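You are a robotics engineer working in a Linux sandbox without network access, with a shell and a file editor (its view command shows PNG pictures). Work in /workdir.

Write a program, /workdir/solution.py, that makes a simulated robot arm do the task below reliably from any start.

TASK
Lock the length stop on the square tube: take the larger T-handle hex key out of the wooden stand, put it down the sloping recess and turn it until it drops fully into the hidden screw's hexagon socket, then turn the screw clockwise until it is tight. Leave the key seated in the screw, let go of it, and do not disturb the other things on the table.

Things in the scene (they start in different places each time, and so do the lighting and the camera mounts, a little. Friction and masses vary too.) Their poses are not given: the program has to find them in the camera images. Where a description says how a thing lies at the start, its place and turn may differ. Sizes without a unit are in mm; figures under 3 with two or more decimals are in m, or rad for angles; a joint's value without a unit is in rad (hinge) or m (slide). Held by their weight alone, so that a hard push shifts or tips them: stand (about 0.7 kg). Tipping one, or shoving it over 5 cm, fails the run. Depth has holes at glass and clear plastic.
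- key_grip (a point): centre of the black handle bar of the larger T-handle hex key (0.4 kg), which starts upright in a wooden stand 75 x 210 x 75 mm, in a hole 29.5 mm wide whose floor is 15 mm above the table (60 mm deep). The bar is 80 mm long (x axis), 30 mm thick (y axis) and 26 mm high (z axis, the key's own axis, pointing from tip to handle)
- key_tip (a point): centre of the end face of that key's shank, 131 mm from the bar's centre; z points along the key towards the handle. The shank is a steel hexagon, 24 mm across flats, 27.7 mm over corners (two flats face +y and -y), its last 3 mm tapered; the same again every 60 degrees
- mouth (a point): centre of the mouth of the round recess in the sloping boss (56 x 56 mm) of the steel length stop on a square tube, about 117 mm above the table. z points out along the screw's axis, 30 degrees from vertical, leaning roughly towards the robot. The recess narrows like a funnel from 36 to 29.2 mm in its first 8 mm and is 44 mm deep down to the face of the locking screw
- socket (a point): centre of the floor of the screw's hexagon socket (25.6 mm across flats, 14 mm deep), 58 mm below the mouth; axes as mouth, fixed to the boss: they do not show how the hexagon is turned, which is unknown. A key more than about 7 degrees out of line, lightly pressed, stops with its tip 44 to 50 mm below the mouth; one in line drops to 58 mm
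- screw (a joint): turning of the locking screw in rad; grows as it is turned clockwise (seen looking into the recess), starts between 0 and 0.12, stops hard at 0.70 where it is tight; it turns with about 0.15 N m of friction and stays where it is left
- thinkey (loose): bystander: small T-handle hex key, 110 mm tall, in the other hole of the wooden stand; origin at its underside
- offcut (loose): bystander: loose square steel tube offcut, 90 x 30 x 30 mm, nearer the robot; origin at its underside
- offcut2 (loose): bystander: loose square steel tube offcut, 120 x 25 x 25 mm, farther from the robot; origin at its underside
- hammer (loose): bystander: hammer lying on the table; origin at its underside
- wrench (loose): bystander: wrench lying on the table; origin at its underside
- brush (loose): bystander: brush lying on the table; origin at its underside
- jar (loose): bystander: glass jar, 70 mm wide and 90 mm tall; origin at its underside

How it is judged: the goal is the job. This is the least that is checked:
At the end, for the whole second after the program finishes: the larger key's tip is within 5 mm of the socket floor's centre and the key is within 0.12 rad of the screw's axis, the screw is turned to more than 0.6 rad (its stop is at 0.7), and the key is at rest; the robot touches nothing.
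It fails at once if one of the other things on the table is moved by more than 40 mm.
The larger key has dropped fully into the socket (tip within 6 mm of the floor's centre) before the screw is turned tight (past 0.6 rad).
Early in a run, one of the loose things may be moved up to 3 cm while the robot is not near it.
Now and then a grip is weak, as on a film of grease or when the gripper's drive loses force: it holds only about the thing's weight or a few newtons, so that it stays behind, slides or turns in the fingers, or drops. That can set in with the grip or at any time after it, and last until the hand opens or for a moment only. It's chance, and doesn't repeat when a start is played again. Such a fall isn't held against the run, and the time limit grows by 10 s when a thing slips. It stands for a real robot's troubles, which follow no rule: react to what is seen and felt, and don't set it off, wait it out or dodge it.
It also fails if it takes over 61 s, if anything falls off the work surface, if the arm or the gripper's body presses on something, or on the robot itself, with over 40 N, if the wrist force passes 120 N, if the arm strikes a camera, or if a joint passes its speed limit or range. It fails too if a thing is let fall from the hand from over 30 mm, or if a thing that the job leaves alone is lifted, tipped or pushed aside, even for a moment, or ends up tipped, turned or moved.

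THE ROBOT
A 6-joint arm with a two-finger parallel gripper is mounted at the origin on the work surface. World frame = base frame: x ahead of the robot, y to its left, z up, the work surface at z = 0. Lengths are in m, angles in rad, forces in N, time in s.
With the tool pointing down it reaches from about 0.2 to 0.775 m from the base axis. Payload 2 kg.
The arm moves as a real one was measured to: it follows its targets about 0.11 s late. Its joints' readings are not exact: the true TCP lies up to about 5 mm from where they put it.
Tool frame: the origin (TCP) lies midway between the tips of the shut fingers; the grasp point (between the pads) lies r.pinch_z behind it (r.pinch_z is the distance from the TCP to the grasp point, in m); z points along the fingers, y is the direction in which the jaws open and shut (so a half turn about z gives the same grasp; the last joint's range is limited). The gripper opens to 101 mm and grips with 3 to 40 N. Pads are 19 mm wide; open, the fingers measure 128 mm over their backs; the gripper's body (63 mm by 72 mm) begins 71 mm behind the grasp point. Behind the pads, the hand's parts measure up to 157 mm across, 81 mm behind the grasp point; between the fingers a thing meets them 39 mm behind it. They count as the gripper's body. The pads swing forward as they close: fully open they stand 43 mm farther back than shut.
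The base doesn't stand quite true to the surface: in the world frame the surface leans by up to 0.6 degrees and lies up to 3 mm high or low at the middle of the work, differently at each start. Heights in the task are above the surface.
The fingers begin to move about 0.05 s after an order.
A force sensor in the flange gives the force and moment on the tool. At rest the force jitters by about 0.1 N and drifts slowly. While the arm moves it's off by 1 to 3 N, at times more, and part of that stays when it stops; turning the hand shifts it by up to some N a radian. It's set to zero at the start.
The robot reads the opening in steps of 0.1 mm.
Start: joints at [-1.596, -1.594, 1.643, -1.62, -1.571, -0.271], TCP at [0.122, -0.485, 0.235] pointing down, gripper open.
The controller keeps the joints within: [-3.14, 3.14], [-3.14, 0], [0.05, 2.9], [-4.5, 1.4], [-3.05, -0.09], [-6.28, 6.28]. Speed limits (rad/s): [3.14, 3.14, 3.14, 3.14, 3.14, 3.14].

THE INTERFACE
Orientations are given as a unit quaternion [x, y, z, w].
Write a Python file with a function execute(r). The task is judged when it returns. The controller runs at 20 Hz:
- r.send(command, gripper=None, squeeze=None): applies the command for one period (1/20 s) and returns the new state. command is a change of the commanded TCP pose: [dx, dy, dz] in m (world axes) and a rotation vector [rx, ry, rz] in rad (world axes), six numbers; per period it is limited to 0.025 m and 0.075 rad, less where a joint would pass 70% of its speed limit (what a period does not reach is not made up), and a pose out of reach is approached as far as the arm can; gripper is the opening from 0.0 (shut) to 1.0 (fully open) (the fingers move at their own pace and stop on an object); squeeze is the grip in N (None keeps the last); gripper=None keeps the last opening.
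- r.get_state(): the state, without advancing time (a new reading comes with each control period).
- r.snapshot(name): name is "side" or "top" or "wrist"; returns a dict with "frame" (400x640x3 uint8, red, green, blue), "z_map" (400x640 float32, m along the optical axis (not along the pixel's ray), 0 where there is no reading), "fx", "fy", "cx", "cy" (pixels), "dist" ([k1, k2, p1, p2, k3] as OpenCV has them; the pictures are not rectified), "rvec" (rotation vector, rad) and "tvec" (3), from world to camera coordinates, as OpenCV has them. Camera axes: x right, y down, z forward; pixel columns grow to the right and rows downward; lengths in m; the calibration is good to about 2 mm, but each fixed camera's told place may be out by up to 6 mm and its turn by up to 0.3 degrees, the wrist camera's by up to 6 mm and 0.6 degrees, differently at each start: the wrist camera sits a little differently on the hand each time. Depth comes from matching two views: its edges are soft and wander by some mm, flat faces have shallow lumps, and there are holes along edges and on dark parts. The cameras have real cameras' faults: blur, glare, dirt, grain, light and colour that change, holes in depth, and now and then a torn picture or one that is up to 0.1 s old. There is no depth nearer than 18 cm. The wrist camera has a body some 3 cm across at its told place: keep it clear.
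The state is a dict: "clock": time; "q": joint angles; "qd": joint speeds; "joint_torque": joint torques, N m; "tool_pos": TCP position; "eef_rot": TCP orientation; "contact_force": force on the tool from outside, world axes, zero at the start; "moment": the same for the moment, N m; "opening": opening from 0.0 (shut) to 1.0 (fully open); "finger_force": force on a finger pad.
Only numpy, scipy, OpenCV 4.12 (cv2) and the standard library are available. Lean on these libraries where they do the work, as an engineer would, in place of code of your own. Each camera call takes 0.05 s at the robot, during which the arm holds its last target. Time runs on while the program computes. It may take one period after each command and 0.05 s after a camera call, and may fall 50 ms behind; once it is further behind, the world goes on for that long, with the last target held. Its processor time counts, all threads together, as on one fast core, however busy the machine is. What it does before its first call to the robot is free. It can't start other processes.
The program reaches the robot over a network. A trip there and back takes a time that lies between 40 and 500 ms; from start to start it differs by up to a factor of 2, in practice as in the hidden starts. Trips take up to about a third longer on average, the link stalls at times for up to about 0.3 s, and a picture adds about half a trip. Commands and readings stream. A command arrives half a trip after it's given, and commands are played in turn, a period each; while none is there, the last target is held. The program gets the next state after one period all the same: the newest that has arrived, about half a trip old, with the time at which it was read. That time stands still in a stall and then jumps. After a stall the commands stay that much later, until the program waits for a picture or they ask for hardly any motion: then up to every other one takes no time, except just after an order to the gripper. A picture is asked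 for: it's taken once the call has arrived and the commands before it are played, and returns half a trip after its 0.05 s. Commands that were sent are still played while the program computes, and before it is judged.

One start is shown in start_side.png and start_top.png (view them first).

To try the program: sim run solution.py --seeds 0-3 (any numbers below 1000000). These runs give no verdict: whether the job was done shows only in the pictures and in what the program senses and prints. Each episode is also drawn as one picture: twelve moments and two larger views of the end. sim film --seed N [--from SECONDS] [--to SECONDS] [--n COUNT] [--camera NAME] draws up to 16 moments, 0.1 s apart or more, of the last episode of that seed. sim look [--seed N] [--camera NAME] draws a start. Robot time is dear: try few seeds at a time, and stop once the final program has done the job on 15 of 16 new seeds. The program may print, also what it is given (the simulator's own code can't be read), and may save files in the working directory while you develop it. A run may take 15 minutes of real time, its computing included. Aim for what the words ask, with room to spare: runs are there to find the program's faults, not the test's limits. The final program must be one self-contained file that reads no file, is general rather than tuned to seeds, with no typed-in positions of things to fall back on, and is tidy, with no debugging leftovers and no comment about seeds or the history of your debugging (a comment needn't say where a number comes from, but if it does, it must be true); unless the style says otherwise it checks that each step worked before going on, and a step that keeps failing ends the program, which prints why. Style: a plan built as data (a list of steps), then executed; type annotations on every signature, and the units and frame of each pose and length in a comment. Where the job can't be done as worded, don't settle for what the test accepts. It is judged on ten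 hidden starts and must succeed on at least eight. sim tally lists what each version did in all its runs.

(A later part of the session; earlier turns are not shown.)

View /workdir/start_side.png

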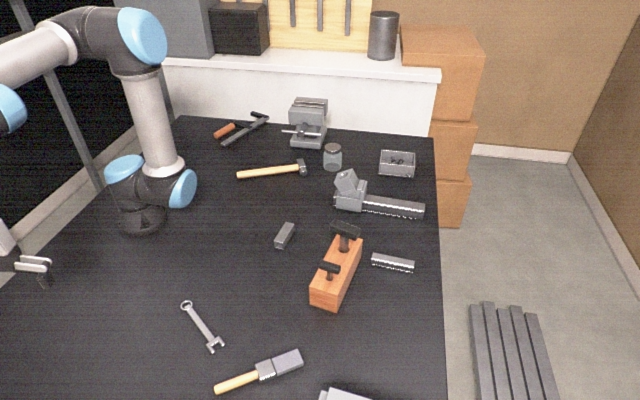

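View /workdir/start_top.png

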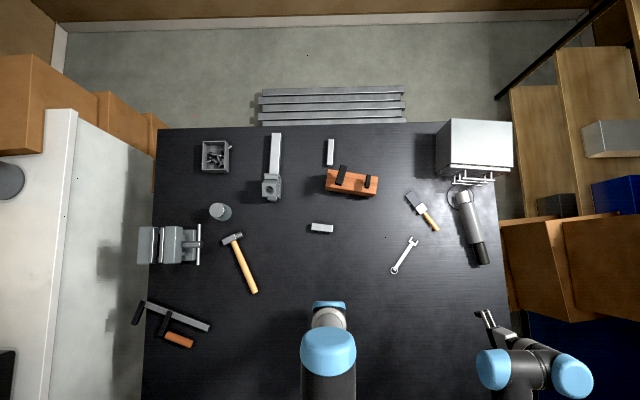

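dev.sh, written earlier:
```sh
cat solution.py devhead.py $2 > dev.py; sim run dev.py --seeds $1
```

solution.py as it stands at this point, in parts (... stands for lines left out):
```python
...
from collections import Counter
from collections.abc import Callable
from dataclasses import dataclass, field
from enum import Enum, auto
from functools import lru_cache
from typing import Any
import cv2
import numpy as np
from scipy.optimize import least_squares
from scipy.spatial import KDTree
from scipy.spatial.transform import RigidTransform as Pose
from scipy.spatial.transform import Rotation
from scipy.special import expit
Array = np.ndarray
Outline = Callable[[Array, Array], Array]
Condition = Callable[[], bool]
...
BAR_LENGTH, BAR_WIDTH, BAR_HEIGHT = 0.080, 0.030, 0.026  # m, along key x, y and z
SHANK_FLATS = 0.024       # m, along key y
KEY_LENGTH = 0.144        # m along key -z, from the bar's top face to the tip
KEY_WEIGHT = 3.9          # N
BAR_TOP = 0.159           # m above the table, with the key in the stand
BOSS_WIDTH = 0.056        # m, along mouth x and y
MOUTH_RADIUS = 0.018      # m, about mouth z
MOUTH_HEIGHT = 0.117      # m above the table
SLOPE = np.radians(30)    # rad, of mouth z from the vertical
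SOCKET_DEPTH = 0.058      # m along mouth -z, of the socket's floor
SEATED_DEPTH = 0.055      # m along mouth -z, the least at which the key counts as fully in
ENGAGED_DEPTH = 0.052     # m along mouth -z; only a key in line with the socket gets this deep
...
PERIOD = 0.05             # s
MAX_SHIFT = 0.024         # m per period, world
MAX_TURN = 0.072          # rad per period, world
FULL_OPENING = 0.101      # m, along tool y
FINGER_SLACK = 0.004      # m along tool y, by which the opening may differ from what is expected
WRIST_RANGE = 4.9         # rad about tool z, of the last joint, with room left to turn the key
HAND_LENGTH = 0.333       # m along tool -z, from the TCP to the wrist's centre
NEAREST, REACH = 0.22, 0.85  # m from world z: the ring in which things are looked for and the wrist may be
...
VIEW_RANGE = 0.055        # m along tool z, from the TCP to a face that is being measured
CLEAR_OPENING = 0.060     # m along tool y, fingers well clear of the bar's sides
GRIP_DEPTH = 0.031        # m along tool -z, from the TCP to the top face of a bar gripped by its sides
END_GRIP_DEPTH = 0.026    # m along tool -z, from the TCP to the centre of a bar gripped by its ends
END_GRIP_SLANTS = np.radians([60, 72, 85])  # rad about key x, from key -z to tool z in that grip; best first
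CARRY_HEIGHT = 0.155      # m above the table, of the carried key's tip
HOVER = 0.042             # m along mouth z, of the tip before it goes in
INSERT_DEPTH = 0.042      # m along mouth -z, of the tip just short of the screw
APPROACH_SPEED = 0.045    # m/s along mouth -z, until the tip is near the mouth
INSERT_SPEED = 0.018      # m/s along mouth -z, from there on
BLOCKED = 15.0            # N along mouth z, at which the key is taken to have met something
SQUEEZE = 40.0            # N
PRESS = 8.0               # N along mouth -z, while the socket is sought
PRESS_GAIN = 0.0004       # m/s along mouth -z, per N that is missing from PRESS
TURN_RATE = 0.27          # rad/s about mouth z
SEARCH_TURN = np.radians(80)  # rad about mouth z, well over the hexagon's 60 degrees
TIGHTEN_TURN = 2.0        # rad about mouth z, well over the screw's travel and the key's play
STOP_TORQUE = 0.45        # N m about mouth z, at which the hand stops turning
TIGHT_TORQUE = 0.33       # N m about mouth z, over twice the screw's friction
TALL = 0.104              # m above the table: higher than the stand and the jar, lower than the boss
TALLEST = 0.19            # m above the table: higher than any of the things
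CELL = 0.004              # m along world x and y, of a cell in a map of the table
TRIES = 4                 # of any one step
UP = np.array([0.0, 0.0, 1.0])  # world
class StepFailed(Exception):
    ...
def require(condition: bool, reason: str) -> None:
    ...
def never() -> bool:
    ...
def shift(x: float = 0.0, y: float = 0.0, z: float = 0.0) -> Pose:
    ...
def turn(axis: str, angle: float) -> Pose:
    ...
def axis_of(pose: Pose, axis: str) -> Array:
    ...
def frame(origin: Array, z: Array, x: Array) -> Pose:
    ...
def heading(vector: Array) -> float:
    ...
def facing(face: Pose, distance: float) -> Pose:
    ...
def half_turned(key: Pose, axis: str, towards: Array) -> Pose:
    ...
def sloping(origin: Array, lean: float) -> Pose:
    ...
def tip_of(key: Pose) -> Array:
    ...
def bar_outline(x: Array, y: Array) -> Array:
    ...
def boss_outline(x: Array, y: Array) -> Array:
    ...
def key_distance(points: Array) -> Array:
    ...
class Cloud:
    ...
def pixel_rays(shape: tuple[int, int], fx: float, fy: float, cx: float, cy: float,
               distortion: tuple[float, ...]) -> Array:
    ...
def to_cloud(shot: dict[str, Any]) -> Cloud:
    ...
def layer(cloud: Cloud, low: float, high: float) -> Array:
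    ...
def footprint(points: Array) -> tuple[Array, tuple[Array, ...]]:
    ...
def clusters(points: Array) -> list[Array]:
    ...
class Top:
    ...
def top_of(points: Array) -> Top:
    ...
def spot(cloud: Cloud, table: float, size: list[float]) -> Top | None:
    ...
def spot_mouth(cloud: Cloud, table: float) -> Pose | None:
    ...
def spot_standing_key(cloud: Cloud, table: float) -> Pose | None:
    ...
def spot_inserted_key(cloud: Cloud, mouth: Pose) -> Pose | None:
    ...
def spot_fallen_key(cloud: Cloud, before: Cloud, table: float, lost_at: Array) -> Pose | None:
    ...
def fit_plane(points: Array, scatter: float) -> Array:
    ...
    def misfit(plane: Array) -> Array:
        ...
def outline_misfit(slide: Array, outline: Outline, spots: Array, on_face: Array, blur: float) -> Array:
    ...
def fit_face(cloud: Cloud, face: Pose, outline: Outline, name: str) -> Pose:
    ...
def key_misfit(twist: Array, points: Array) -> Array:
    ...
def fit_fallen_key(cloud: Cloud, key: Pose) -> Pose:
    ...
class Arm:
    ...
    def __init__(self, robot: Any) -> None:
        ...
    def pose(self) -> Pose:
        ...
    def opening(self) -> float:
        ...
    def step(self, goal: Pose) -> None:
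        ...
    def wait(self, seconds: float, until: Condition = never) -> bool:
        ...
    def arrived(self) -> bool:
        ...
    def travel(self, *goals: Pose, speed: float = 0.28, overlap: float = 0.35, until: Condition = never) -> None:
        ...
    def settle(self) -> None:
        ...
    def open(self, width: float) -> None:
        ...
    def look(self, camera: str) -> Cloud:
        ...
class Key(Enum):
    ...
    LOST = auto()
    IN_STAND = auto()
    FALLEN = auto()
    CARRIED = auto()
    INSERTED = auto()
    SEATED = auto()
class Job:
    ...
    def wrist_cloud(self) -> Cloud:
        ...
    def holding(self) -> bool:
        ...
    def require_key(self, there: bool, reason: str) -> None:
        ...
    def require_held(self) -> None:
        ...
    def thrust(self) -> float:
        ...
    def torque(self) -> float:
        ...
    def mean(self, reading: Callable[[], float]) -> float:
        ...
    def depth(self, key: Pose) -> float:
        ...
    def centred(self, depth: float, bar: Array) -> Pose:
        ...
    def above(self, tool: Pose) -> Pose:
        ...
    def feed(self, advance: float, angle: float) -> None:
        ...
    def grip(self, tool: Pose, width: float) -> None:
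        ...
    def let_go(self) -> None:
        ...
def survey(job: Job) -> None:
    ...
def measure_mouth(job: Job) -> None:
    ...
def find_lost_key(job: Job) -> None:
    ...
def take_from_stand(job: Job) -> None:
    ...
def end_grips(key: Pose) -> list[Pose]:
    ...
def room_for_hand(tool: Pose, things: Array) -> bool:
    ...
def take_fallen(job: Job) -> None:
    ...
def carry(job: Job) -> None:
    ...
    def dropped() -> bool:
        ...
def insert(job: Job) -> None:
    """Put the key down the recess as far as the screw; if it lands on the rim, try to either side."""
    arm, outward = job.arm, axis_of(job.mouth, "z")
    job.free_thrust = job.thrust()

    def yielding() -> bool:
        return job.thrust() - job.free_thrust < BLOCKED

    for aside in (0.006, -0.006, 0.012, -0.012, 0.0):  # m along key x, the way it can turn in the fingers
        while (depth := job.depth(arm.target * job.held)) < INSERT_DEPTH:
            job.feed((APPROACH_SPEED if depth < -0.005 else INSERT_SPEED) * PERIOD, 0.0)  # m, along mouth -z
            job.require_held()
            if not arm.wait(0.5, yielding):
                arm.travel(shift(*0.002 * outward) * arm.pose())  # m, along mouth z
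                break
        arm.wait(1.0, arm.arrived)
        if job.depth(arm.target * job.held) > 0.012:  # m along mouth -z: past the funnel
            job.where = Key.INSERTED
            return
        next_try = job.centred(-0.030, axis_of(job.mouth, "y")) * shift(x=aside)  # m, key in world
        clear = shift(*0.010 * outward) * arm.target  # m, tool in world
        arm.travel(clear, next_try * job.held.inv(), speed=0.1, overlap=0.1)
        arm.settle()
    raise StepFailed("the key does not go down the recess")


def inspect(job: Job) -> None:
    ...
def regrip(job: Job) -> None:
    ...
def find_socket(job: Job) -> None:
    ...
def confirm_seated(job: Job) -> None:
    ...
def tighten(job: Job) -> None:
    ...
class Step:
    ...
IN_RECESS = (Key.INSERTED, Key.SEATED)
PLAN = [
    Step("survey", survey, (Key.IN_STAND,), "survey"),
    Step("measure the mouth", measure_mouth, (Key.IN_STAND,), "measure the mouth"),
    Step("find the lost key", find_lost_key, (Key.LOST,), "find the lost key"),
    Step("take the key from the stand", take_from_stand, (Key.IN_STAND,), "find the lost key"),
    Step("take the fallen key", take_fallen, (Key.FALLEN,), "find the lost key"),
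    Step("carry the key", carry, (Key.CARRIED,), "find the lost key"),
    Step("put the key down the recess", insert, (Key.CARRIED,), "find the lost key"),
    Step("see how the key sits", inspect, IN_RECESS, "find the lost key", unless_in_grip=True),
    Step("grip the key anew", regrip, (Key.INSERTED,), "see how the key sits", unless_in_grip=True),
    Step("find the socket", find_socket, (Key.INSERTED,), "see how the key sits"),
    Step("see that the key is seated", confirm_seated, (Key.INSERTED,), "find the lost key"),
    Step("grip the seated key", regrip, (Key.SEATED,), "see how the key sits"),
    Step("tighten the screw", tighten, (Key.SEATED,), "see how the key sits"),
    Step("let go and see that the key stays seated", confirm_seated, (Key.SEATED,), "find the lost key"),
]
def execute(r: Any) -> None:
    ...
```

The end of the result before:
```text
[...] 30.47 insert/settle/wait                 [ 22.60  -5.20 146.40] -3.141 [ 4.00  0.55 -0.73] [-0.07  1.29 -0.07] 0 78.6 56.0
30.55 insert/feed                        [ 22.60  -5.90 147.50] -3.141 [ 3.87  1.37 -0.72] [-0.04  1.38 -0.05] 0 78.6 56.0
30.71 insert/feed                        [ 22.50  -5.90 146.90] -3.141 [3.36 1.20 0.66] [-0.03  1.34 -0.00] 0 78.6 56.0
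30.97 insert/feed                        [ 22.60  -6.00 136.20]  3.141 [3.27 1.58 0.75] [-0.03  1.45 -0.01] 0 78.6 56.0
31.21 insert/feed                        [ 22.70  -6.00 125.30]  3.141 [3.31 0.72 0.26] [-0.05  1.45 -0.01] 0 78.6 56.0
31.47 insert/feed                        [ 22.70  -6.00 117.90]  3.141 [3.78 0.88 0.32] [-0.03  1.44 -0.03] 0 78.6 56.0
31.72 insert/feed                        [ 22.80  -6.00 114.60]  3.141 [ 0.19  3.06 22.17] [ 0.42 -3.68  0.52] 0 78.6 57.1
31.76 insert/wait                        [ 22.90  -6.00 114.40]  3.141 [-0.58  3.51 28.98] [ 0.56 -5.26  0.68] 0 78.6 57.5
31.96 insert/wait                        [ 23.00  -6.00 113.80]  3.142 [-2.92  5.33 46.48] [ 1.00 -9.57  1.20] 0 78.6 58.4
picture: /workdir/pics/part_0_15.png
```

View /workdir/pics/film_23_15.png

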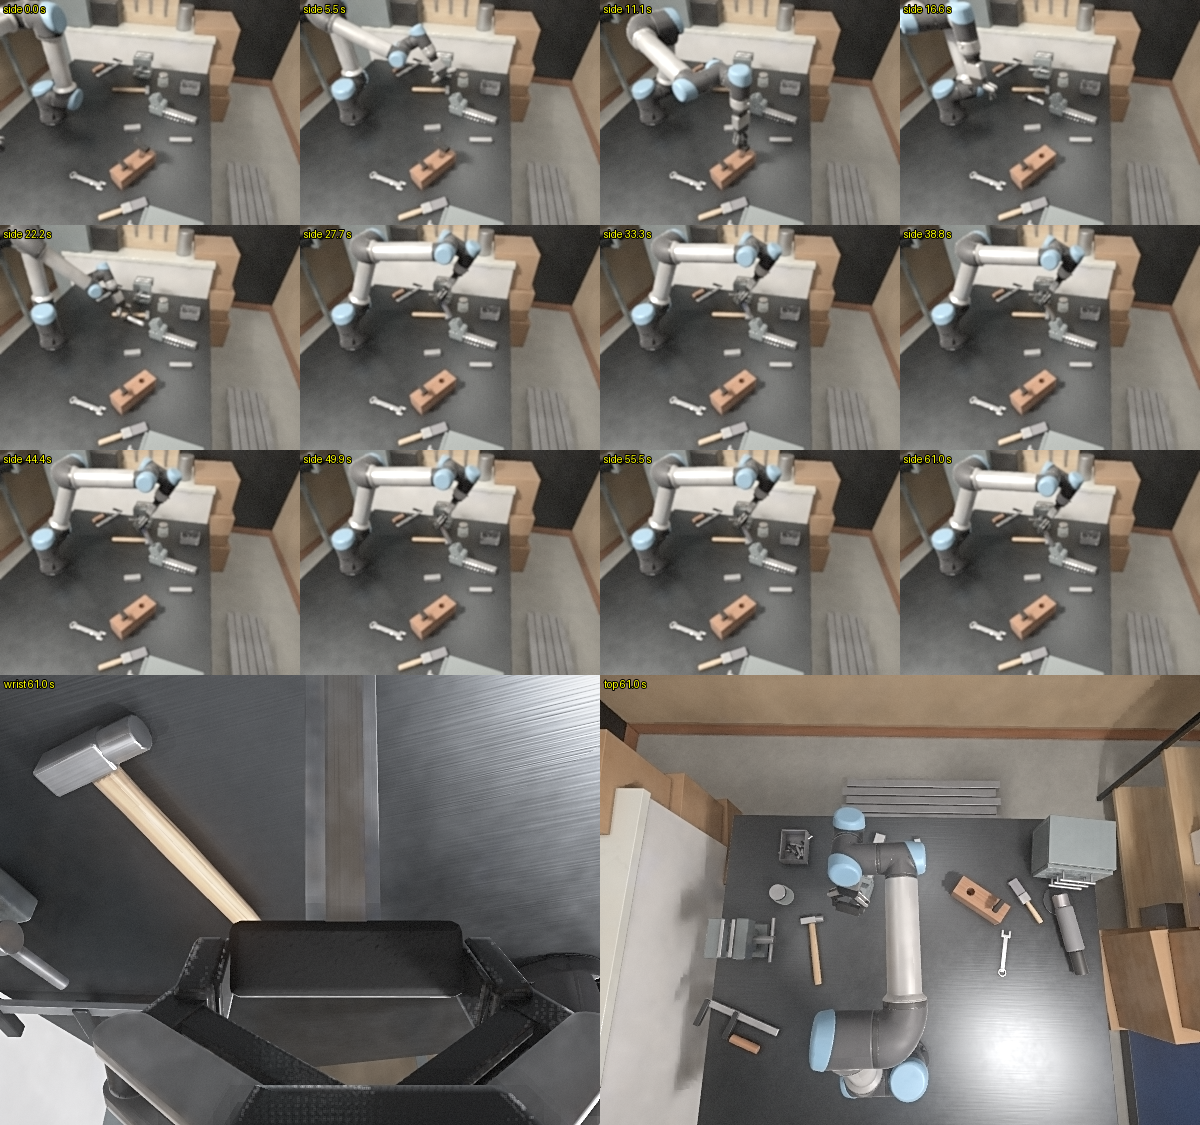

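```bash
cd /workdir; python3 - <<'E'
s=open('solution.py').read()
def rep(a,b):
    global s
    assert s.count(a)==1,a
    s=s.replace(a,b)
rep("  # m along key x, the way it can turn in the fingers\n","  # m, along sway\n")
rep("    job.free_thrust = job.thrust()\n\n    def yielding","    sway = np.cross(outward, axis_of(arm.target, \"y\"))  # world, the way the tip goes if the key turns in the fingers\n    job.free_thrust = job.thrust()\n\n    def yielding")
rep('''job.centred(-0.030, axis_of(job.mouth, "y")) * shift(x=aside)''','''shift(*aside * sway) * job.centred(-0.025, axis_of(job.mouth, "y"))''')
open('solution.py','w').write(s)
E
bash dev.sh 15 drop_b.py; sed -n '/^class Arm/,$p' solution.py
```

```text
seed 15: ran (53.43 s, 0.42 s of it while the program computed)
  peaks (forces smoothed over 0.04 s; joint_speed as a share of its limit): {'wrist_N': 43.94, 'joint_speed': 0.63}
  printed:
    drop at 44
    13.4 s, carry the key: the key has left the fingers
    Done: the screw stopped the key at 0.71 N m, and the key's tip is 58.2 mm below the mouth.
    log 586_193 cam [ 0.0015 -0.0048  0.    ]
    weak ('carry', 12.97, 0) ('carry', 13.1, 0) ('carry', 13.21, 0) 6
seed 15 drawn, picture: /workdir/pics/film_24_15.png
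1 run
class Arm:
    """The robot, with what it was last ordered to do."""

    def __init__(self, robot: Any) -> None:
        self.robot = robot
        self.state: dict[str, Any] = robot.get_state()
        self.target = self.pose()    # tool in world
        self.fingers = FULL_OPENING  # m, along tool y

    def pose(self) -> Pose:
        """The tool's pose (world) in the newest reading."""
        return Pose.from_components(self.state["tool_pos"], Rotation.from_quat(self.state["eef_rot"]))

    def opening(self) -> float:
        """The gap between the pads (m, along tool y) in the newest reading."""
        return self.state["opening"] * FULL_OPENING

    def step(self, goal: Pose) -> None:
        """Order one period's way towards goal (tool in world)."""
        move = goal.translation - self.target.translation
        spin = (goal.rotation * self.target.rotation.inv()).as_rotvec()
        share = 1 / max(1, np.linalg.norm(move) / MAX_SHIFT, np.linalg.norm(spin) / MAX_TURN)
        self.state = self.robot.send(np.r_[move, spin] * share, self.fingers / FULL_OPENING, SQUEEZE)
        self.target = Pose.from_components(self.target.translation + move * share,
                                           Rotation.from_rotvec(spin * share) * self.target.rotation)

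    def wait(self, seconds: float, until: Condition = never) -> bool:
        """Hold still for up to so many seconds; tell whether until() came true."""
        for _ in range(round(seconds / PERIOD)):
            if until():
                return True
            self.step(self.target)
        return until()

    def arrived(self) -> bool:
        gap = self.target.inv() * self.pose()  # m and rad, tool
        return np.linalg.norm(gap.translation) < 0.0015 and gap.rotation.magnitude() < 0.008

    def travel(self, *goals: Pose, speed: float = 0.28, overlap: float = 0.35, until: Condition = never) -> None:
        """Move smoothly by way of goals (tool in world) at a mean speed (m/s), or stop when until() comes true.

        Each leg starts up to overlap seconds before the last one ends.
        """
        start, legs, begin, end = self.target, [], 0.0, 0.0
        wrist = self.state["q"][5]  # rad about tool z
        for before, after in zip((start, *goals), goals):
            move = after.translation - before.translation
            spin = (before.rotation.inv() * after.rotation).as_rotvec()
            if abs(spin[2]) > np.pi / 2 and abs(wrist + spin[2]) > WRIST_RANGE:  # Go the long way round.
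                spin *= 1 - 2 * np.pi / np.linalg.norm(spin)
            wrist += spin[2]
            duration = max(0.4, np.linalg.norm(move) / speed, np.linalg.norm(spin) / 0.9)
            begin = max((begin + end) / 2, end - overlap, end - duration)
            legs.append((begin, duration, move, spin))
            end = begin + duration
        for time in np.arange(1, np.ceil(end / PERIOD) + 1) * PERIOD:
            if until():
                return
            position, rotation = start.translation, start.rotation
            for begin, duration, move, spin in legs:
                part = np.clip((time - begin) / duration, 0, 1)
                part = part * part * (3 - 2 * part)
                position, rotation = position + part * move, rotation * Rotation.from_rotvec(part * spin)
            self.step(Pose.from_components(position, rotation))

    def settle(self) -> None:
        """Wait for the free arm to be at its target, making up any way that the controller cut short."""
        if not self.wait(1.5, self.arrived):
            goal, self.target = self.target, self.pose()
            self.travel(goal, speed=0.1)
            if not self.wait(1.5, self.arrived):
                self.target = self.pose()
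                raise StepFailed("the arm cannot get there")

    def open(self, width: float) -> None:
        """Open the fingers to width (m, along tool y)."""
        self.fingers = width
        require(self.wait(2.5, lambda: self.opening() > width - FINGER_SLACK), "the fingers do not open")

    def look(self, camera: str) -> Cloud:
        """A depth picture, taken once the arm has stopped."""
        self.settle()
        self.wait(0.15)
        shot = self.robot.snapshot(camera)
        self.state = self.robot.get_state()
        return to_cloud(shot)


# ---------------------------------------------------------------- what is known

class Key(Enum):
    """Where the key is."""
    LOST = auto()
    IN_STAND = auto()
    FALLEN = auto()
    CARRIED = auto()
    INSERTED = auto()
    SEATED = auto()


@dataclass
class Job:
    """The arm and what is known of the things, with the moves that several steps share."""
    arm: Arm
    where: Key = Key.IN_STAND
    scene: Cloud | None = None                          # as first seen from above
    table: float = 0.0                                  # m, world z
    mouth: Pose = field(default_factory=Pose.identity)  # mouth in world
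    key: Pose = field(default_factory=Pose.identity)    # key in world, as last seen
    held: Pose = field(default_factory=Pose.identity)   # key in tool, as last gripped
    held_width: float = 0.0                             # m along tool y, of the bar; 0 with the hand empty
    camera_error: Array = field(default_factory=lambda: np.zeros(3))  # m, tool frame
    lost_at: Array = field(default_factory=lambda: np.zeros(3))       # m, world, where the key went missing
    free_thrust: float = 0.0                            # N, thrust() with the key hanging free in the hand
    end_torque: float = 0.0                             # N m about mouth z, with which the screw last resisted

    def wrist_cloud(self) -> Cloud:
        """A wrist picture, with the camera's mounting error taken out."""
        cloud = self.arm.look("wrist")
        error = self.arm.target.rotation.apply(self.camera_error)  # m, world
        return Cloud(cloud.points - error, cloud.eye - error)

    def holding(self) -> bool:
        return self.held_width > 0 and abs(self.arm.opening() - self.held_width) < FINGER_SLACK

    def require_key(self, there: bool, reason: str) -> None:
        """Unless the key is there, count it as lost near the hand and fail the step."""
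        if not there:
            self.where, self.lost_at = Key.LOST, self.arm.target.translation
            raise StepFailed(reason)

    def require_held(self) -> None:
        self.require_key(self.holding(), "the key has left the fingers")

    def thrust(self) -> float:
        """The force reading (N) along mouth z."""
        return self.arm.state["contact_force"] @ axis_of(self.mouth, "z")

    def torque(self) -> float:
        """The moment reading (N m) about mouth z; it grows as clockwise turning is resisted."""
        return self.arm.state["moment"] @ axis_of(self.mouth, "z")

    def mean(self, reading: Callable[[], float]) -> float:
        """A reading, averaged over a few periods at rest."""
        values = []
        for _ in range(3):
            self.arm.wait(PERIOD)
            values.append(reading())
        return float(np.mean(values))

    def depth(self, key: Pose) -> float:
        """How far (m, along mouth -z) the tip of a key at this pose (world) is below the mouth."""
        return -self.mouth.inv().apply(tip_of(key))[2]

    def centred(self, depth: float, bar: Array) -> Pose:
        """The key's pose (world) on the screw's axis, tip at depth (m, along mouth -z), x nearest to bar (world)."""
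        return frame(self.mouth.apply([0, 0, KEY_LENGTH - depth]), axis_of(self.mouth, "z"), bar)

    def above(self, tool: Pose) -> Pose:
        """The tool's pose (world) raised, if need be, so that the open hand clears everything."""
        return shift(z=max(0.0, self.table + BAR_TOP + 0.07 - tool.translation[2])) * tool  # m, world z

    def feed(self, advance: float, angle: float) -> None:
        """For one period move the hand in by advance (m, along mouth -z) and turn it by angle (rad about mouth z)."""
        self.arm.step(self.mouth * shift(z=-advance) * turn("z", angle) * self.mouth.inv() * self.arm.target)

    def grip(self, tool: Pose, width: float) -> None:
        """Bring the tool to this pose (world) and close the fingers on the bar, which is width (m) across there."""
        arm = self.arm
        arm.fingers = min(FULL_OPENING, width + CLEAR_OPENING - BAR_WIDTH)
        arm.travel(tool, speed=0.10)
        arm.settle()
        self.free_thrust = self.thrust() - KEY_WEIGHT * np.cos(SLOPE)
        self.held, self.held_width, arm.fingers = tool.inv() * self.key, width, 0.0
        firm = arm.wait(1.6, lambda: arm.state["finger_force"] > 0.75 * SQUEEZE)
        require(self.holding(), "the fingers did not close on the bar")
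        require(firm, "the grip is weak")

    def let_go(self) -> None:
        """Open the hand and draw it back, if it was closed."""
        if self.held_width > 0:
            self.arm.open(min(FULL_OPENING, self.held_width + CLEAR_OPENING - BAR_WIDTH))
            self.held_width, self.arm.fingers = 0.0, FULL_OPENING
            self.arm.travel(self.arm.target * shift(z=-0.07), speed=0.14)  # m, tool


# ---------------------------------------------------------------- the steps

def survey(job: Job) -> None:
    """Find the table, the boss and the key roughly: from above or, failing that, from the side."""
    job.scene = job.arm.look("top")
    level = layer(job.scene, -0.02, 0.02)  # m, world z
    require(len(level) > 1000, "the table is not to be seen")
    job.table = float(np.median(level[:, 2]))
    mouth, key = spot_mouth(job.scene, job.table), spot_standing_key(job.scene, job.table)
    if mouth is None or key is None:
        side = job.arm.look("side")
        mouth = spot_mouth(side, job.table) if mouth is None else mouth
        key = spot_standing_key(side, job.table) if key is None else key
    require(mouth is not None, "the boss is not to be seen")
    require(key is not None, "the large key is not to be seen")
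    job.mouth, job.key = mouth, key


def measure_mouth(job: Job) -> None:
    """Measure the mouth from two turns of the hand; what they disagree by is the wrist camera's error."""
    arm = job.arm
    views = [facing(job.mouth * turn("z", angle), VIEW_RANGE) for angle in (np.pi, np.pi / 2)]  # world
    arm.travel(job.above(views[0]), views[0])
    first = fit_face(arm.look("wrist"), job.mouth, boss_outline, "boss")
    arm.travel(views[1])
    second = fit_face(arm.look("wrist"), first, boss_outline, "boss")
    change = (views[0].as_matrix() - views[1].as_matrix())[:3, :2]
    error = np.r_[np.linalg.lstsq(change, first.translation - second.translation)[0], 0]  # m, tool
    require(np.linalg.norm(error) < 0.013, "two views of the boss disagree")  # m, tool
    both = Rotation.concatenate([first.rotation, second.rotation]).mean()
    require(abs(np.arccos(both.apply(UP)[2]) - SLOPE) < 0.06, "the face seen does not slope like the boss")
    origin = np.mean([face.translation - view.rotation.apply(error)
                      for face, view in zip((first, second), views)], axis=0)  # m, world
    job.mouth = sloping(origin, heading(both.apply([np.cos(SLOPE), 0, np.sin(SLOPE)])))
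    job.camera_error = error


def find_lost_key(job: Job) -> None:
    """Swing the arm out of the top camera's way and see where the key has got to."""
    arm = job.arm
    job.let_go()
    aside = turn("z", heading(job.lost_at) - 0.9).apply([0.40, 0, 0.30])  # m, world
    arm.travel(job.above(arm.target), frame(aside, -UP, axis_of(arm.target, "x")))
    cloud = arm.look("top")
    sightings = {Key.INSERTED: spot_inserted_key(cloud, job.mouth),
                 Key.IN_STAND: spot_standing_key(cloud, job.table),
                 Key.FALLEN: spot_fallen_key(cloud, job.scene, job.table, job.lost_at)}
    found = [(where, key) for where, key in sightings.items() if key is not None]
    require(len(found) > 0, "the key is not to be seen")
    job.where, job.key = found[0]


def take_from_stand(job: Job) -> None:
    """Measure the upright key from close by and grip its bar by the sides."""
    job.let_go()
    view = facing(half_turned(job.key, "x", axis_of(job.mouth, "y")), VIEW_RANGE)  # world
    job.arm.travel(job.above(job.arm.target), job.above(view), view)
    cloud = job.wrist_cloud()
    rough = spot_standing_key(cloud, job.table)
    bar = fit_face(cloud, job.key if rough is None else rough, bar_outline, "key's bar")
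    job.key = half_turned(frame(bar.translation, UP, axis_of(bar, "x")), "x", axis_of(view, "x"))
    job.grip(facing(job.key, -GRIP_DEPTH), BAR_WIDTH)
    job.where = Key.CARRIED


def end_grips(key: Pose) -> list[Pose]:
    """The tool's poses (world) for gripping a lying key (world, y up) by the ends of its bar; best first."""
    bar = key * shift(z=-BAR_HEIGHT / 2)  # world
    grips = [bar * turn("x", np.pi - slant) * turn("z", -np.pi / 2) * shift(z=END_GRIP_DEPTH)
             for slant in END_GRIP_SLANTS]  # world
    return [tool for tool in grips
            if NEAREST < np.linalg.norm(tool.apply([0, 0, -HAND_LENGTH])[:2]) < REACH
            and axis_of(tool, "z") @ UP < -0.5]


def room_for_hand(tool: Pose, things: Array) -> bool:
    """Whether the open hand can slide along its z to this pose (world) past these points (m, world)."""
    x, y, z = tool.inv().apply(things).T
    fingers = (abs(x) < 0.014) & (abs(y) < 0.066) & (z < -0.018)  # m, tool
    body = (abs(x) < 0.038) & (abs(y) < 0.082) & (z < -0.070)     # m, tool
    return np.sum(fingers | body) < 150


def take_fallen(job: Job) -> None:
    """Measure the lying key from close by and grip its bar by the ends, slanting so that it can be raised."""
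    job.where = Key.LOST
    grips = end_grips(job.key)
    require(len(grips) > 0, "the key lies out of the arm's reach")
    view = grips[-1] * shift(x=0.02, z=-0.15)  # m along the tool's axes; tool in world
    job.arm.travel(job.above(view), view)
    cloud = job.wrist_cloud()
    job.key = fit_fallen_key(cloud, job.key)
    things = layer(cloud, job.table + 0.012, job.table + TALLEST)  # m, world z
    things = things[key_distance(job.key.inv().apply(things)) > 0.006]  # m from the key's surface
    grips = [tool for tool in end_grips(job.key) if room_for_hand(tool, things)]
    require(len(grips) > 0, "the key lies where the hand cannot get at it")
    job.arm.travel(grips[0] * shift(z=-0.09))  # m, tool
    job.grip(grips[0], BAR_LENGTH)
    job.where = Key.CARRIED


def carry(job: Job) -> None:
    """Lift the key and bring it over the mouth, keeping its bar level so that it does not swing in the fingers."""
    arm, to_tool = job.arm, job.held.inv()

    def dropped() -> bool:
        return not job.holding()

    key = arm.target * job.held                                        # world
    lifted = shift(z=job.table + CARRY_HEIGHT - tip_of(key)[2]) * key  # world
    hover = job.centred(-HOVER, axis_of(job.mouth, "y"))               # world
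    swing = turn("z", heading(axis_of(hover, "x")) - heading(axis_of(lifted, "x")))
    over = Pose.from_components(np.r_[hover.translation[:2], lifted.translation[2]], (swing * lifted).rotation)
    arm.travel(lifted * to_tool, speed=0.14, until=dropped)
    arm.travel(over * to_tool, hover * to_tool, overlap=0.55, until=dropped)
    arm.settle()
    job.require_held()


def insert(job: Job) -> None:
    """Put the key down the recess as far as the screw; if it lands on the rim, try to either side."""
    arm, outward = job.arm, axis_of(job.mouth, "z")
    sway = np.cross(outward, axis_of(arm.target, "y"))  # world, the way the tip goes if the key turns in the fingers
    job.free_thrust = job.thrust()

    def yielding() -> bool:
        return job.thrust() - job.free_thrust < BLOCKED

    for aside in (0.006, -0.006, 0.012, -0.012, 0.0):  # m, along sway
        while (depth := job.depth(arm.target * job.held)) < INSERT_DEPTH:
            job.feed((APPROACH_SPEED if depth < -0.005 else INSERT_SPEED) * PERIOD, 0.0)  # m, along mouth -z
            job.require_held()
            if not arm.wait(0.5, yielding):
                arm.travel(shift(*0.002 * outward) * arm.pose())  # m, along mouth z
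                break
        arm.wait(1.0, arm.arrived)
        if job.depth(arm.target * job.held) > 0.012:  # m along mouth -z: past the funnel
            job.where = Key.INSERTED
            return
        next_try = shift(*aside * sway) * job.centred(-0.025, axis_of(job.mouth, "y"))  # m, key in world
        clear = shift(*0.010 * outward) * arm.target  # m, tool in world
        arm.travel(clear, next_try * job.held.inv(), speed=0.1, overlap=0.1)
        arm.settle()
    raise StepFailed("the key does not go down the recess")


def inspect(job: Job) -> None:
    """Let go of the key in the recess and measure how it sits."""
    arm = job.arm
    job.let_go()
    view = facing(job.centred(SOCKET_DEPTH, axis_of(arm.target, "x")), VIEW_RANGE)  # world
    arm.travel(view)
    cloud = job.wrist_cloud()
    rough = spot_inserted_key(cloud, job.mouth)
    job.require_key(rough is not None, "the key is not in the recess")
    job.key = fit_face(cloud, rough, bar_outline, "key's bar")
    job.where = Key.SEATED if job.depth(job.key) > SEATED_DEPTH else Key.INSERTED


def regrip(job: Job) -> None:
    """Grip the key in the recess by the sides of its bar, the hand on the screw's axis."""
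    bar = axis_of(half_turned(job.key, "x", job.mouth.rotation.apply([-0.4, 1, 0])), "x")  # world
    job.key = job.centred(job.depth(job.key), bar)
    if bar @ axis_of(job.arm.target, "x") < np.cos(0.35):
        job.arm.travel(facing(job.key, 0.03))  # m, along key z
    job.grip(facing(job.key, -GRIP_DEPTH), BAR_WIDTH)


def find_socket(job: Job) -> None:
    """Press lightly and turn until the key drops in; the next step checks that it has.

    The turn is anticlockwise, so that the rubbing tip cannot drag the screw tight.
    """
    arm, rest = job.arm, job.torque()
    turned, engaged, on_floor = 0.0, ENGAGED_DEPTH, 0.0  # rad about mouth z, m along mouth -z, s
    for _ in range(round(12.0 / PERIOD)):
        press, depth = job.thrust() - job.free_thrust, job.depth(arm.pose() * job.held)
        pressing = press > PRESS / 2
        if pressing:  # A key that has slid forward in the fingers meets the screw, and drops, early.
            engaged = min(engaged, depth + 0.007)  # m, along mouth -z
        on_floor = on_floor + PERIOD if pressing and depth > engaged else 0.0
        slipping = depth > SOCKET_DEPTH + 0.004 or not job.holding()  # m, along mouth -z
        if on_floor > 0.25 or slipping or turned > SEARCH_TURN or rest - job.torque() > STOP_TORQUE:
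            break
        angle = TURN_RATE * PERIOD if pressing and depth <= engaged else 0.0
        job.feed(PRESS_GAIN * (PRESS - press) * PERIOD, angle)
        turned += angle


def confirm_seated(job: Job) -> None:
    """Let go and check by eye that the key's tip is on the socket's floor."""
    inspect(job)
    require(job.where is Key.SEATED, f"the key's tip is only {job.depth(job.key) * 1000:.0f} mm down")


def tighten(job: Job) -> None:
    """Turn clockwise until the screw stops the key. The torque that goes when the hand opens is the proof."""
    arm, rest = job.arm, job.mean(job.torque)
    for _ in range(round(TIGHTEN_TURN / TURN_RATE / PERIOD)):
        if job.torque() - rest > STOP_TORQUE or not job.holding():
            break
        job.feed(0.0, -TURN_RATE * PERIOD)
    arm.wait(0.5, arm.arrived)
    strained = job.mean(job.torque)
    arm.open(CLEAR_OPENING)
    job.end_torque = strained - job.mean(job.torque)
    require(job.end_torque > TIGHT_TORQUE, f"the screw resisted with only {job.end_torque:.2f} N m")


# ---------------------------------------------------------------- the plan

@dataclass(frozen=True)
class Step:
    name: str
    action: Callable[[Job], None]
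    when: tuple[Key, ...]  # the step is passed over unless the key is in one of these states
    retry_from: str        # the step to go back to if it fails
    unless_in_grip: bool = False  # also passed over if the bar is gripped by its sides already


IN_RECESS = (Key.INSERTED, Key.SEATED)
PLAN = [
    Step("survey", survey, (Key.IN_STAND,), "survey"),
    Step("measure the mouth", measure_mouth, (Key.IN_STAND,), "measure the mouth"),
    Step("find the lost key", find_lost_key, (Key.LOST,), "find the lost key"),
    Step("take the key from the stand", take_from_stand, (Key.IN_STAND,), "find the lost key"),
    Step("take the fallen key", take_fallen, (Key.FALLEN,), "find the lost key"),
    Step("carry the key", carry, (Key.CARRIED,), "find the lost key"),
    Step("put the key down the recess", insert, (Key.CARRIED,), "find the lost key"),
    Step("see how the key sits", inspect, IN_RECESS, "find the lost key", unless_in_grip=True),
    Step("grip the key anew", regrip, (Key.INSERTED,), "see how the key sits", unless_in_grip=True),
    Step("find the socket", find_socket, (Key.INSERTED,), "see how the key sits"),
    Step("see that the key is seated", confirm_seated, (Key.INSERTED,), "find the lost key"),
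    Step("grip the seated key", regrip, (Key.SEATED,), "see how the key sits"),
    Step("tighten the screw", tighten, (Key.SEATED,), "see how the key sits"),
    Step("let go and see that the key stays seated", confirm_seated, (Key.SEATED,), "find the lost key"),
]


def execute(r: Any) -> None:
    job = Job(Arm(r))
    names = [step.name for step in PLAN]
    failures: Counter[str] = Counter()
    index, retrying = 0, False
    while index < len(PLAN):
        step = PLAN[index]
        index += 1
        in_grip = job.held_width == BAR_WIDTH and not retrying
        if job.where not in step.when or (step.unless_in_grip and in_grip):
            continue
        try:
            step.action(job)
            retrying = False
        except StepFailed as failure:
            failures[step.name] += 1
            print(f"{job.arm.state['clock']:.1f} s, {step.name}: {failure}")
            if failures[step.name] == TRIES:
                print(f"Giving up: '{step.name}' failed {TRIES} times.")
                return
            index, retrying = names.index(step.retry_from), True
    print(f"Done: the screw stopped the key at {job.end_torque:.2f} N m, "
          f"and the key's tip is {job.depth(job.key) * 1000:.1f} mm below the mouth.")
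```

```bash
cd /workdir; python3 - <<'E'
s=open('solution.py').read()
a='''    bar = axis_of(half_turned(job.key, "x", job.mouth.rotation.apply([-0.4, 1, 0])), "x")  # world
'''
assert a in s
s=s.replace(a,'''    mid_turn = job.mouth.rotation.apply([-0.4, 1, 0])  # world, tool x in the middle of the turning to be done
    bar = axis_of(half_turned(job.key, "x", mid_turn), "x")  # world
''')
open('solution.py','w').write(s)
E
awk 'length>120{print FILENAME": "FNR}' solution.py; sim run solution.py --seeds 100-107
```

```text
seed 100: ran (32.52 s, 0.59 s of it while the program computed)
  peaks (forces smoothed over 0.04 s; joint_speed as a share of its limit): {'wrist_N': 5.56, 'joint_speed': 0.52}
  printed:
    Done: the screw stopped the key at 0.87 N m, and the key's tip is 58.1 mm below the mouth.
seed 101: ran (33.09 s, 0.3 s of it while the program computed)
  peaks (forces smoothed over 0.04 s; joint_speed as a share of its limit): {'wrist_N': 8.54, 'joint_speed': 0.42}
  printed:
    Done: the screw stopped the key at 0.89 N m, and the key's tip is 58.1 mm below the mouth.
seed 102: ran (33.37 s, 0.22 s of it while the program computed)
  peaks (forces smoothed over 0.04 s; joint_speed as a share of its limit): {'wrist_N': 14.82, 'joint_speed': 0.57}
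  printed:
    Done: the screw stopped the key at 0.83 N m, and the key's tip is 58.2 mm below the mouth.
seed 103: ran (43.28 s, 0.79 s of it while the program computed)
  peaks (forces smoothed over 0.04 s; joint_speed as a share of its limit): {'wrist_N': 9.46, 'joint_speed': 0.42}
  printed:
    10.3 s, carry the key: the key has left the fingers
    Done: the screw stopped the key at 0.74 N m, and the key's tip is 58.1 mm below the mouth.
seed 104: ran (33.42 s, 0.48 s of it while the program computed)
  peaks (forces smoothed over 0.04 s; joint_speed as a share of its limit): {'wrist_N': 14.4, 'joint_speed': 0.55}
  printed:
    Done: the screw stopped the key at 0.98 N m, and the key's tip is 58.2 mm below the mouth.
seed 105: ran (36.33 s, 0.34 s of it while the program computed)
  peaks (forces smoothed over 0.04 s; joint_speed as a share of its limit): {'wrist_N': 15.22, 'joint_speed': 0.6}
  printed:
    Done: the screw stopped the key at 0.64 N m, and the key's tip is 58.3 mm below the mouth.
seed 106: ran (33.51 s, 0.68 s of it while the program computed)
  peaks (forces smoothed over 0.04 s; joint_speed as a share of its limit): {'wrist_N': 20.14, 'joint_speed': 0.69}
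  printed:
    Done: the screw stopped the key at 1.11 N m, and the key's tip is 58.2 mm below the mouth.
seed 107: ran (36.18 s, 0.18 s of it while the program computed)
  peaks (forces smoothed over 0.04 s; joint_speed as a share of its limit): {'wrist_N': 20.62, 'joint_speed': 0.62}
  printed:
    Done: the screw stopped the key at 0.86 N m, and the key's tip is 58.1 mm below the mouth.
seed 100 drawn, picture: /workdir/pics/film_32_100.png
seed 101 drawn, picture: /workdir/pics/film_32_101.png
seed 102 drawn, picture: /workdir/pics/film_32_102.png
seed 103 drawn, picture: /workdir/pics/film_32_103.png
seed 104 drawn, picture: /workdir/pics/film_32_104.png
seed 105 drawn, picture: /workdir/pics/film_32_105.png
seed 106 drawn, picture: /workdir/pics/film_32_106.png
seed 107 drawn, picture: /workdir/pics/film_32_107.png
8 run
```

```bash
cd /workdir; sim run solution.py --seeds 108-115
```

View /workdir/pics/film_32_103.png

```text
seed 108: ran (32.87 s, 0.2 s of it while the program computed)
  peaks (forces smoothed over 0.04 s; joint_speed as a share of its limit): {'wrist_N': 14.81, 'joint_speed': 0.56}
  printed:
    Done: the screw stopped the key at 0.90 N m, and the key's tip is 58.1 mm below the mouth.
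seed 109: ran (33.23 s, 0.38 s of it while the program computed)
  peaks (forces smoothed over 0.04 s; joint_speed as a share of its limit): {'wrist_N': 22.05, 'joint_speed': 0.67}
  printed:
    Done: the screw stopped the key at 0.92 N m, and the key's tip is 58.0 mm below the mouth.
seed 110: ran (32.35 s, 0.16 s of it while the program computed)
  peaks (forces smoothed over 0.04 s; joint_speed as a share of its limit): {'wrist_N': 14.32, 'joint_speed': 0.61}
  printed:
    Done: the screw stopped the key at 1.20 N m, and the key's tip is 58.0 mm below the mouth.
seed 111: ran (35.03 s, 0.21 s of it while the program computed)
  peaks (forces smoothed over 0.04 s; joint_speed as a share of its limit): {'wrist_N': 9.4, 'joint_speed': 0.63}
  printed:
    Done: the screw stopped the key at 0.93 N m, and the key's tip is 58.2 mm below the mouth.
seed 112: ran (34.05 s, 0.21 s of it while the program computed)
  peaks (forces smoothed over 0.04 s; joint_speed as a share of its limit): {'wrist_N': 13.68, 'joint_speed': 0.58}
  printed:
    Done: the screw stopped the key at 1.26 N m, and the key's tip is 58.1 mm below the mouth.
seed 113: ran (36.03 s, 0.07 s of it while the program computed)
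  peaks (forces smoothed over 0.04 s; joint_speed as a share of its limit): {'wrist_N': 10.22, 'joint_speed': 0.61}
  printed:
    Done: the screw stopped the key at 1.01 N m, and the key's tip is 58.2 mm below the mouth.
seed 114: ran (36.8 s, 0.17 s of it while the program computed)
  peaks (forces smoothed over 0.04 s; joint_speed as a share of its limit): {'wrist_N': 12.42, 'joint_speed': 0.66}
  printed:
    Done: the screw stopped the key at 1.04 N m, and the key's tip is 58.1 mm below the mouth.
seed 115: ran (35.56 s, 0.17 s of it while the program computed)
  peaks (forces smoothed over 0.04 s; joint_speed as a share of its limit): {'wrist_N': 10.93, 'joint_speed': 0.42}
  printed:
    Done: the screw stopped the key at 0.49 N m, and the key's tip is 58.0 mm below the mouth.
seed 108 drawn, picture: /workdir/pics/film_40_108.png
seed 109 drawn, picture: /workdir/pics/film_40_109.png
seed 110 drawn, picture: /workdir/pics/film_40_110.png
seed 111 drawn, picture: /workdir/pics/film_40_111.png
seed 112 drawn, picture: /workdir/pics/film_40_112.png
seed 113 drawn, picture: /workdir/pics/film_40_113.png
seed 114 drawn, picture: /workdir/pics/film_40_114.png
seed 115 drawn, picture: /workdir/pics/film_40_115.png
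8 run
```

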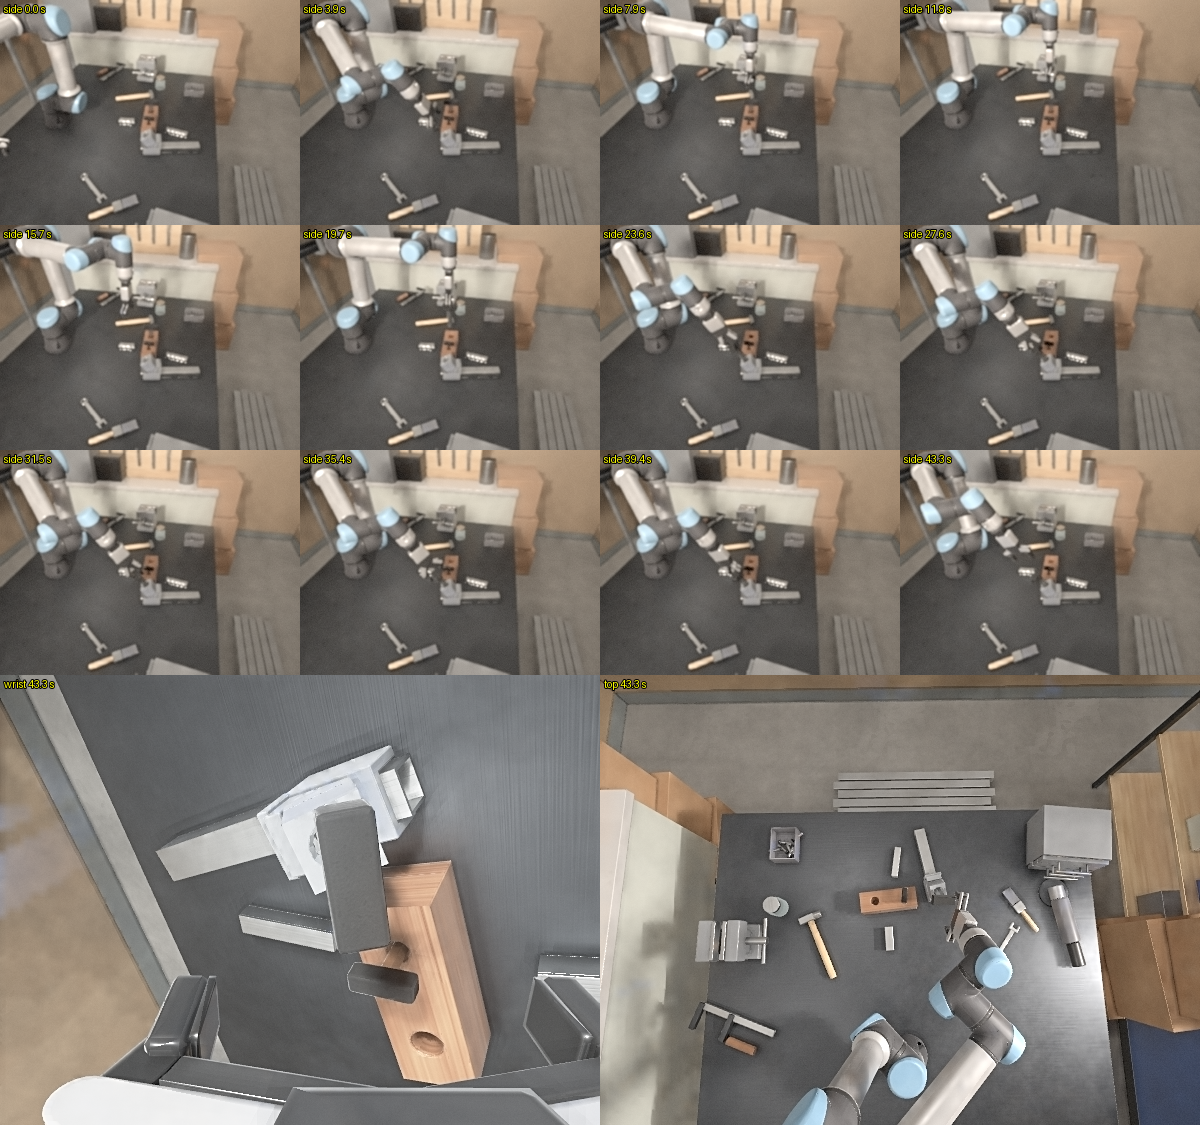

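```bash
cd /workdir; python3 - <<'E'
import cv2,glob,numpy as np
T=[]
for s in range(100,116):
    im=cv2.imread(glob.glob(f'pics/film_*_{s}.png')[0]); a=im[55:225,60:230]; b=im[505:675,960:1130]
    d=cv2.absdiff(cv2.GaussianBlur(a,(3,3),0),cv2.GaussianBlur(b,(3,3),0))
    t=np.hstack([a,b,cv2.convertScaleAbs(d,alpha=3)]); cv2.putText(t,str(s),(2,165),0,.45,(0,255,255),1); T.append(t)
T+= [T[0]*0]*2
cv2.imwrite('m.png',np.vstack([np.hstack(T[i:i+3]) for i in range(0,18,3)]))
E
sim tally solution.py; sim tally | tail -25; grep -n -i -E "seed|debug|pickle|open\(" solution.py
```

View /workdir/m.png

```text
versions 1-1: 1 runs
version 2, ex2.py: 2 runs, on seeds 1-2; peak wrist force 0 N, highest fall 0 mm, largest shift of a thing to be left alone 0 mm
version 3, ex2.py: 2 runs, on seeds 1-2; peak wrist force 6 N, highest fall 0 mm, largest shift of a thing to be left alone 0 mm
version 4, dev.py: 2 runs, on seeds 0-1; peak wrist force 7 N, highest fall 1 mm, largest shift of a thing to be left alone 0 mm
version 5, dev.py: 6 runs, on seeds 2-7; peak wrist force 8 N, highest fall 1 mm, largest shift of a thing to be left alone 0 mm
version 6, dev.py: 3 runs, on seeds 2,8-9; peak wrist force 19 N, highest fall 0 mm, largest shift of a thing to be left alone 0 mm
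version 7, dev.py: 2 runs, on seeds 10-11; peak wrist force 21 N, highest fall 65 mm, largest shift of a thing to be left alone 63 mm
version 8, dev.py: 1 runs, on seeds 12; peak wrist force 8 N, highest fall 19 mm, largest shift of a thing to be left alone 0 mm
version 9, dev.py: 1 runs, on seeds 13; peak wrist force 60 N, highest fall 121 mm, largest shift of a thing to be left alone 0 mm
version 10, dev.py: 1 runs, on seeds 14; peak wrist force 83 N, highest fall 0 mm, largest shift of a thing to be left alone 0 mm
version 11, dev.py: 2 runs, on seeds 13,15; peak wrist force 85 N, highest fall 134 mm, largest shift of a thing to be left alone 0 mm
version 12, dev.py: 1 runs, on seeds 15; peak wrist force 44 N, highest fall 134 mm, largest shift of a thing to be left alone 0 mm
version 13, solution.py as it stands: 16 runs, on seeds 100-115; peak wrist force 22 N, highest fall 0 mm, largest shift of a thing to be left alone 0 mm
versions 1-1: 1 runs
version 2, ex2.py: 2 runs, on seeds 1-2; peak wrist force 0 N, highest fall 0 mm, largest shift of a thing to be left alone 0 mm
version 3, ex2.py: 2 runs, on seeds 1-2; peak wrist force 6 N, highest fall 0 mm, largest shift of a thing to be left alone 0 mm
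version 4, dev.py: 2 runs, on seeds 0-1; peak wrist force 7 N, highest fall 1 mm, largest shift of a thing to be left alone 0 mm
version 5, dev.py: 6 runs, on seeds 2-7; peak wrist force 8 N, highest fall 1 mm, largest shift of a thing to be left alone 0 mm
version 6, dev.py: 3 runs, on seeds 2,8-9; peak wrist force 19 N, highest fall 0 mm, largest shift of a thing to be left alone 0 mm
version 7, dev.py: 2 runs, on seeds 10-11; peak wrist force 21 N, highest fall 65 mm, largest shift of a thing to be left alone 63 mm
version 8, dev.py: 1 runs, on seeds 12; peak wrist force 8 N, highest fall 19 mm, largest shift of a thing to be left alone 0 mm
version 9, dev.py: 1 runs, on seeds 13; peak wrist force 60 N, highest fall 121 mm, largest shift of a thing to be left alone 0 mm
version 10, dev.py: 1 runs, on seeds 14; peak wrist force 83 N, highest fall 0 mm, largest shift of a thing to be left alone 0 mm
version 11, dev.py: 2 runs, on seeds 13,15; peak wrist force 85 N, highest fall 134 mm, largest shift of a thing to be left alone 0 mm
version 12, dev.py: 1 runs, on seeds 15; peak wrist force 44 N, highest fall 134 mm, largest shift of a thing to be left alone 0 mm
version 13, solution.py as it stands: 16 runs, on seeds 100-115; peak wrist force 22 N, highest fall 0 mm, largest shift of a thing to be left alone 0 mm
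426:    def open(self, width: float) -> None:
533:            self.arm.open(min(FULL_OPENING, self.held_width + CLEAR_OPENING - BAR_WIDTH))
743:    arm.open(CLEAR_OPENING)
```

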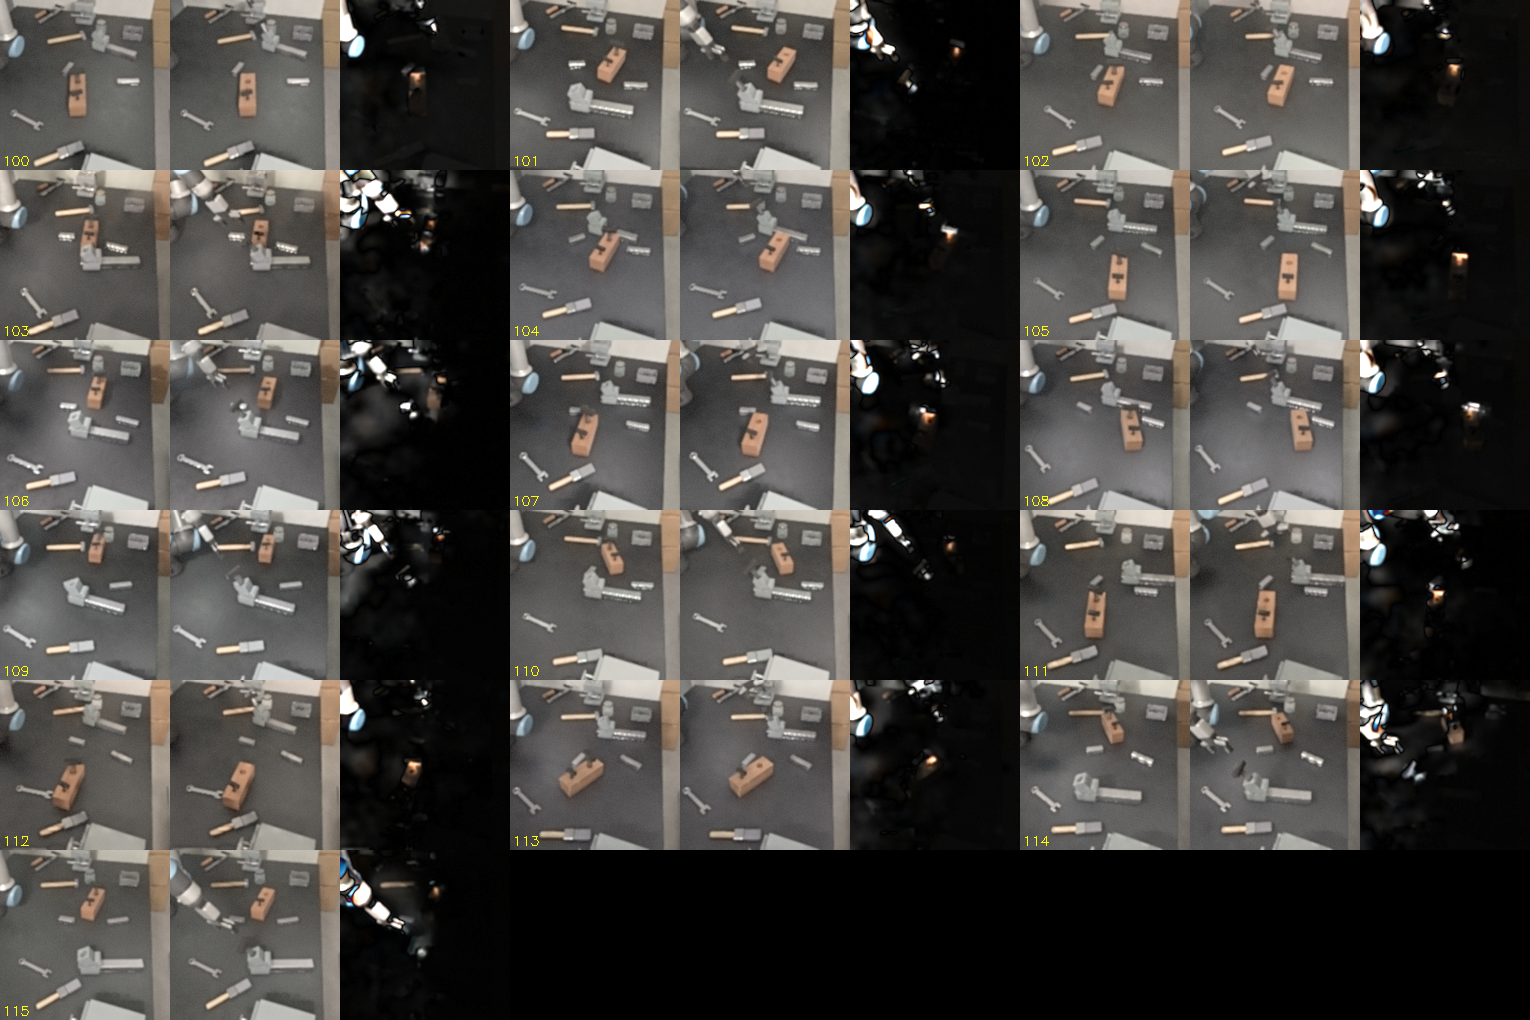

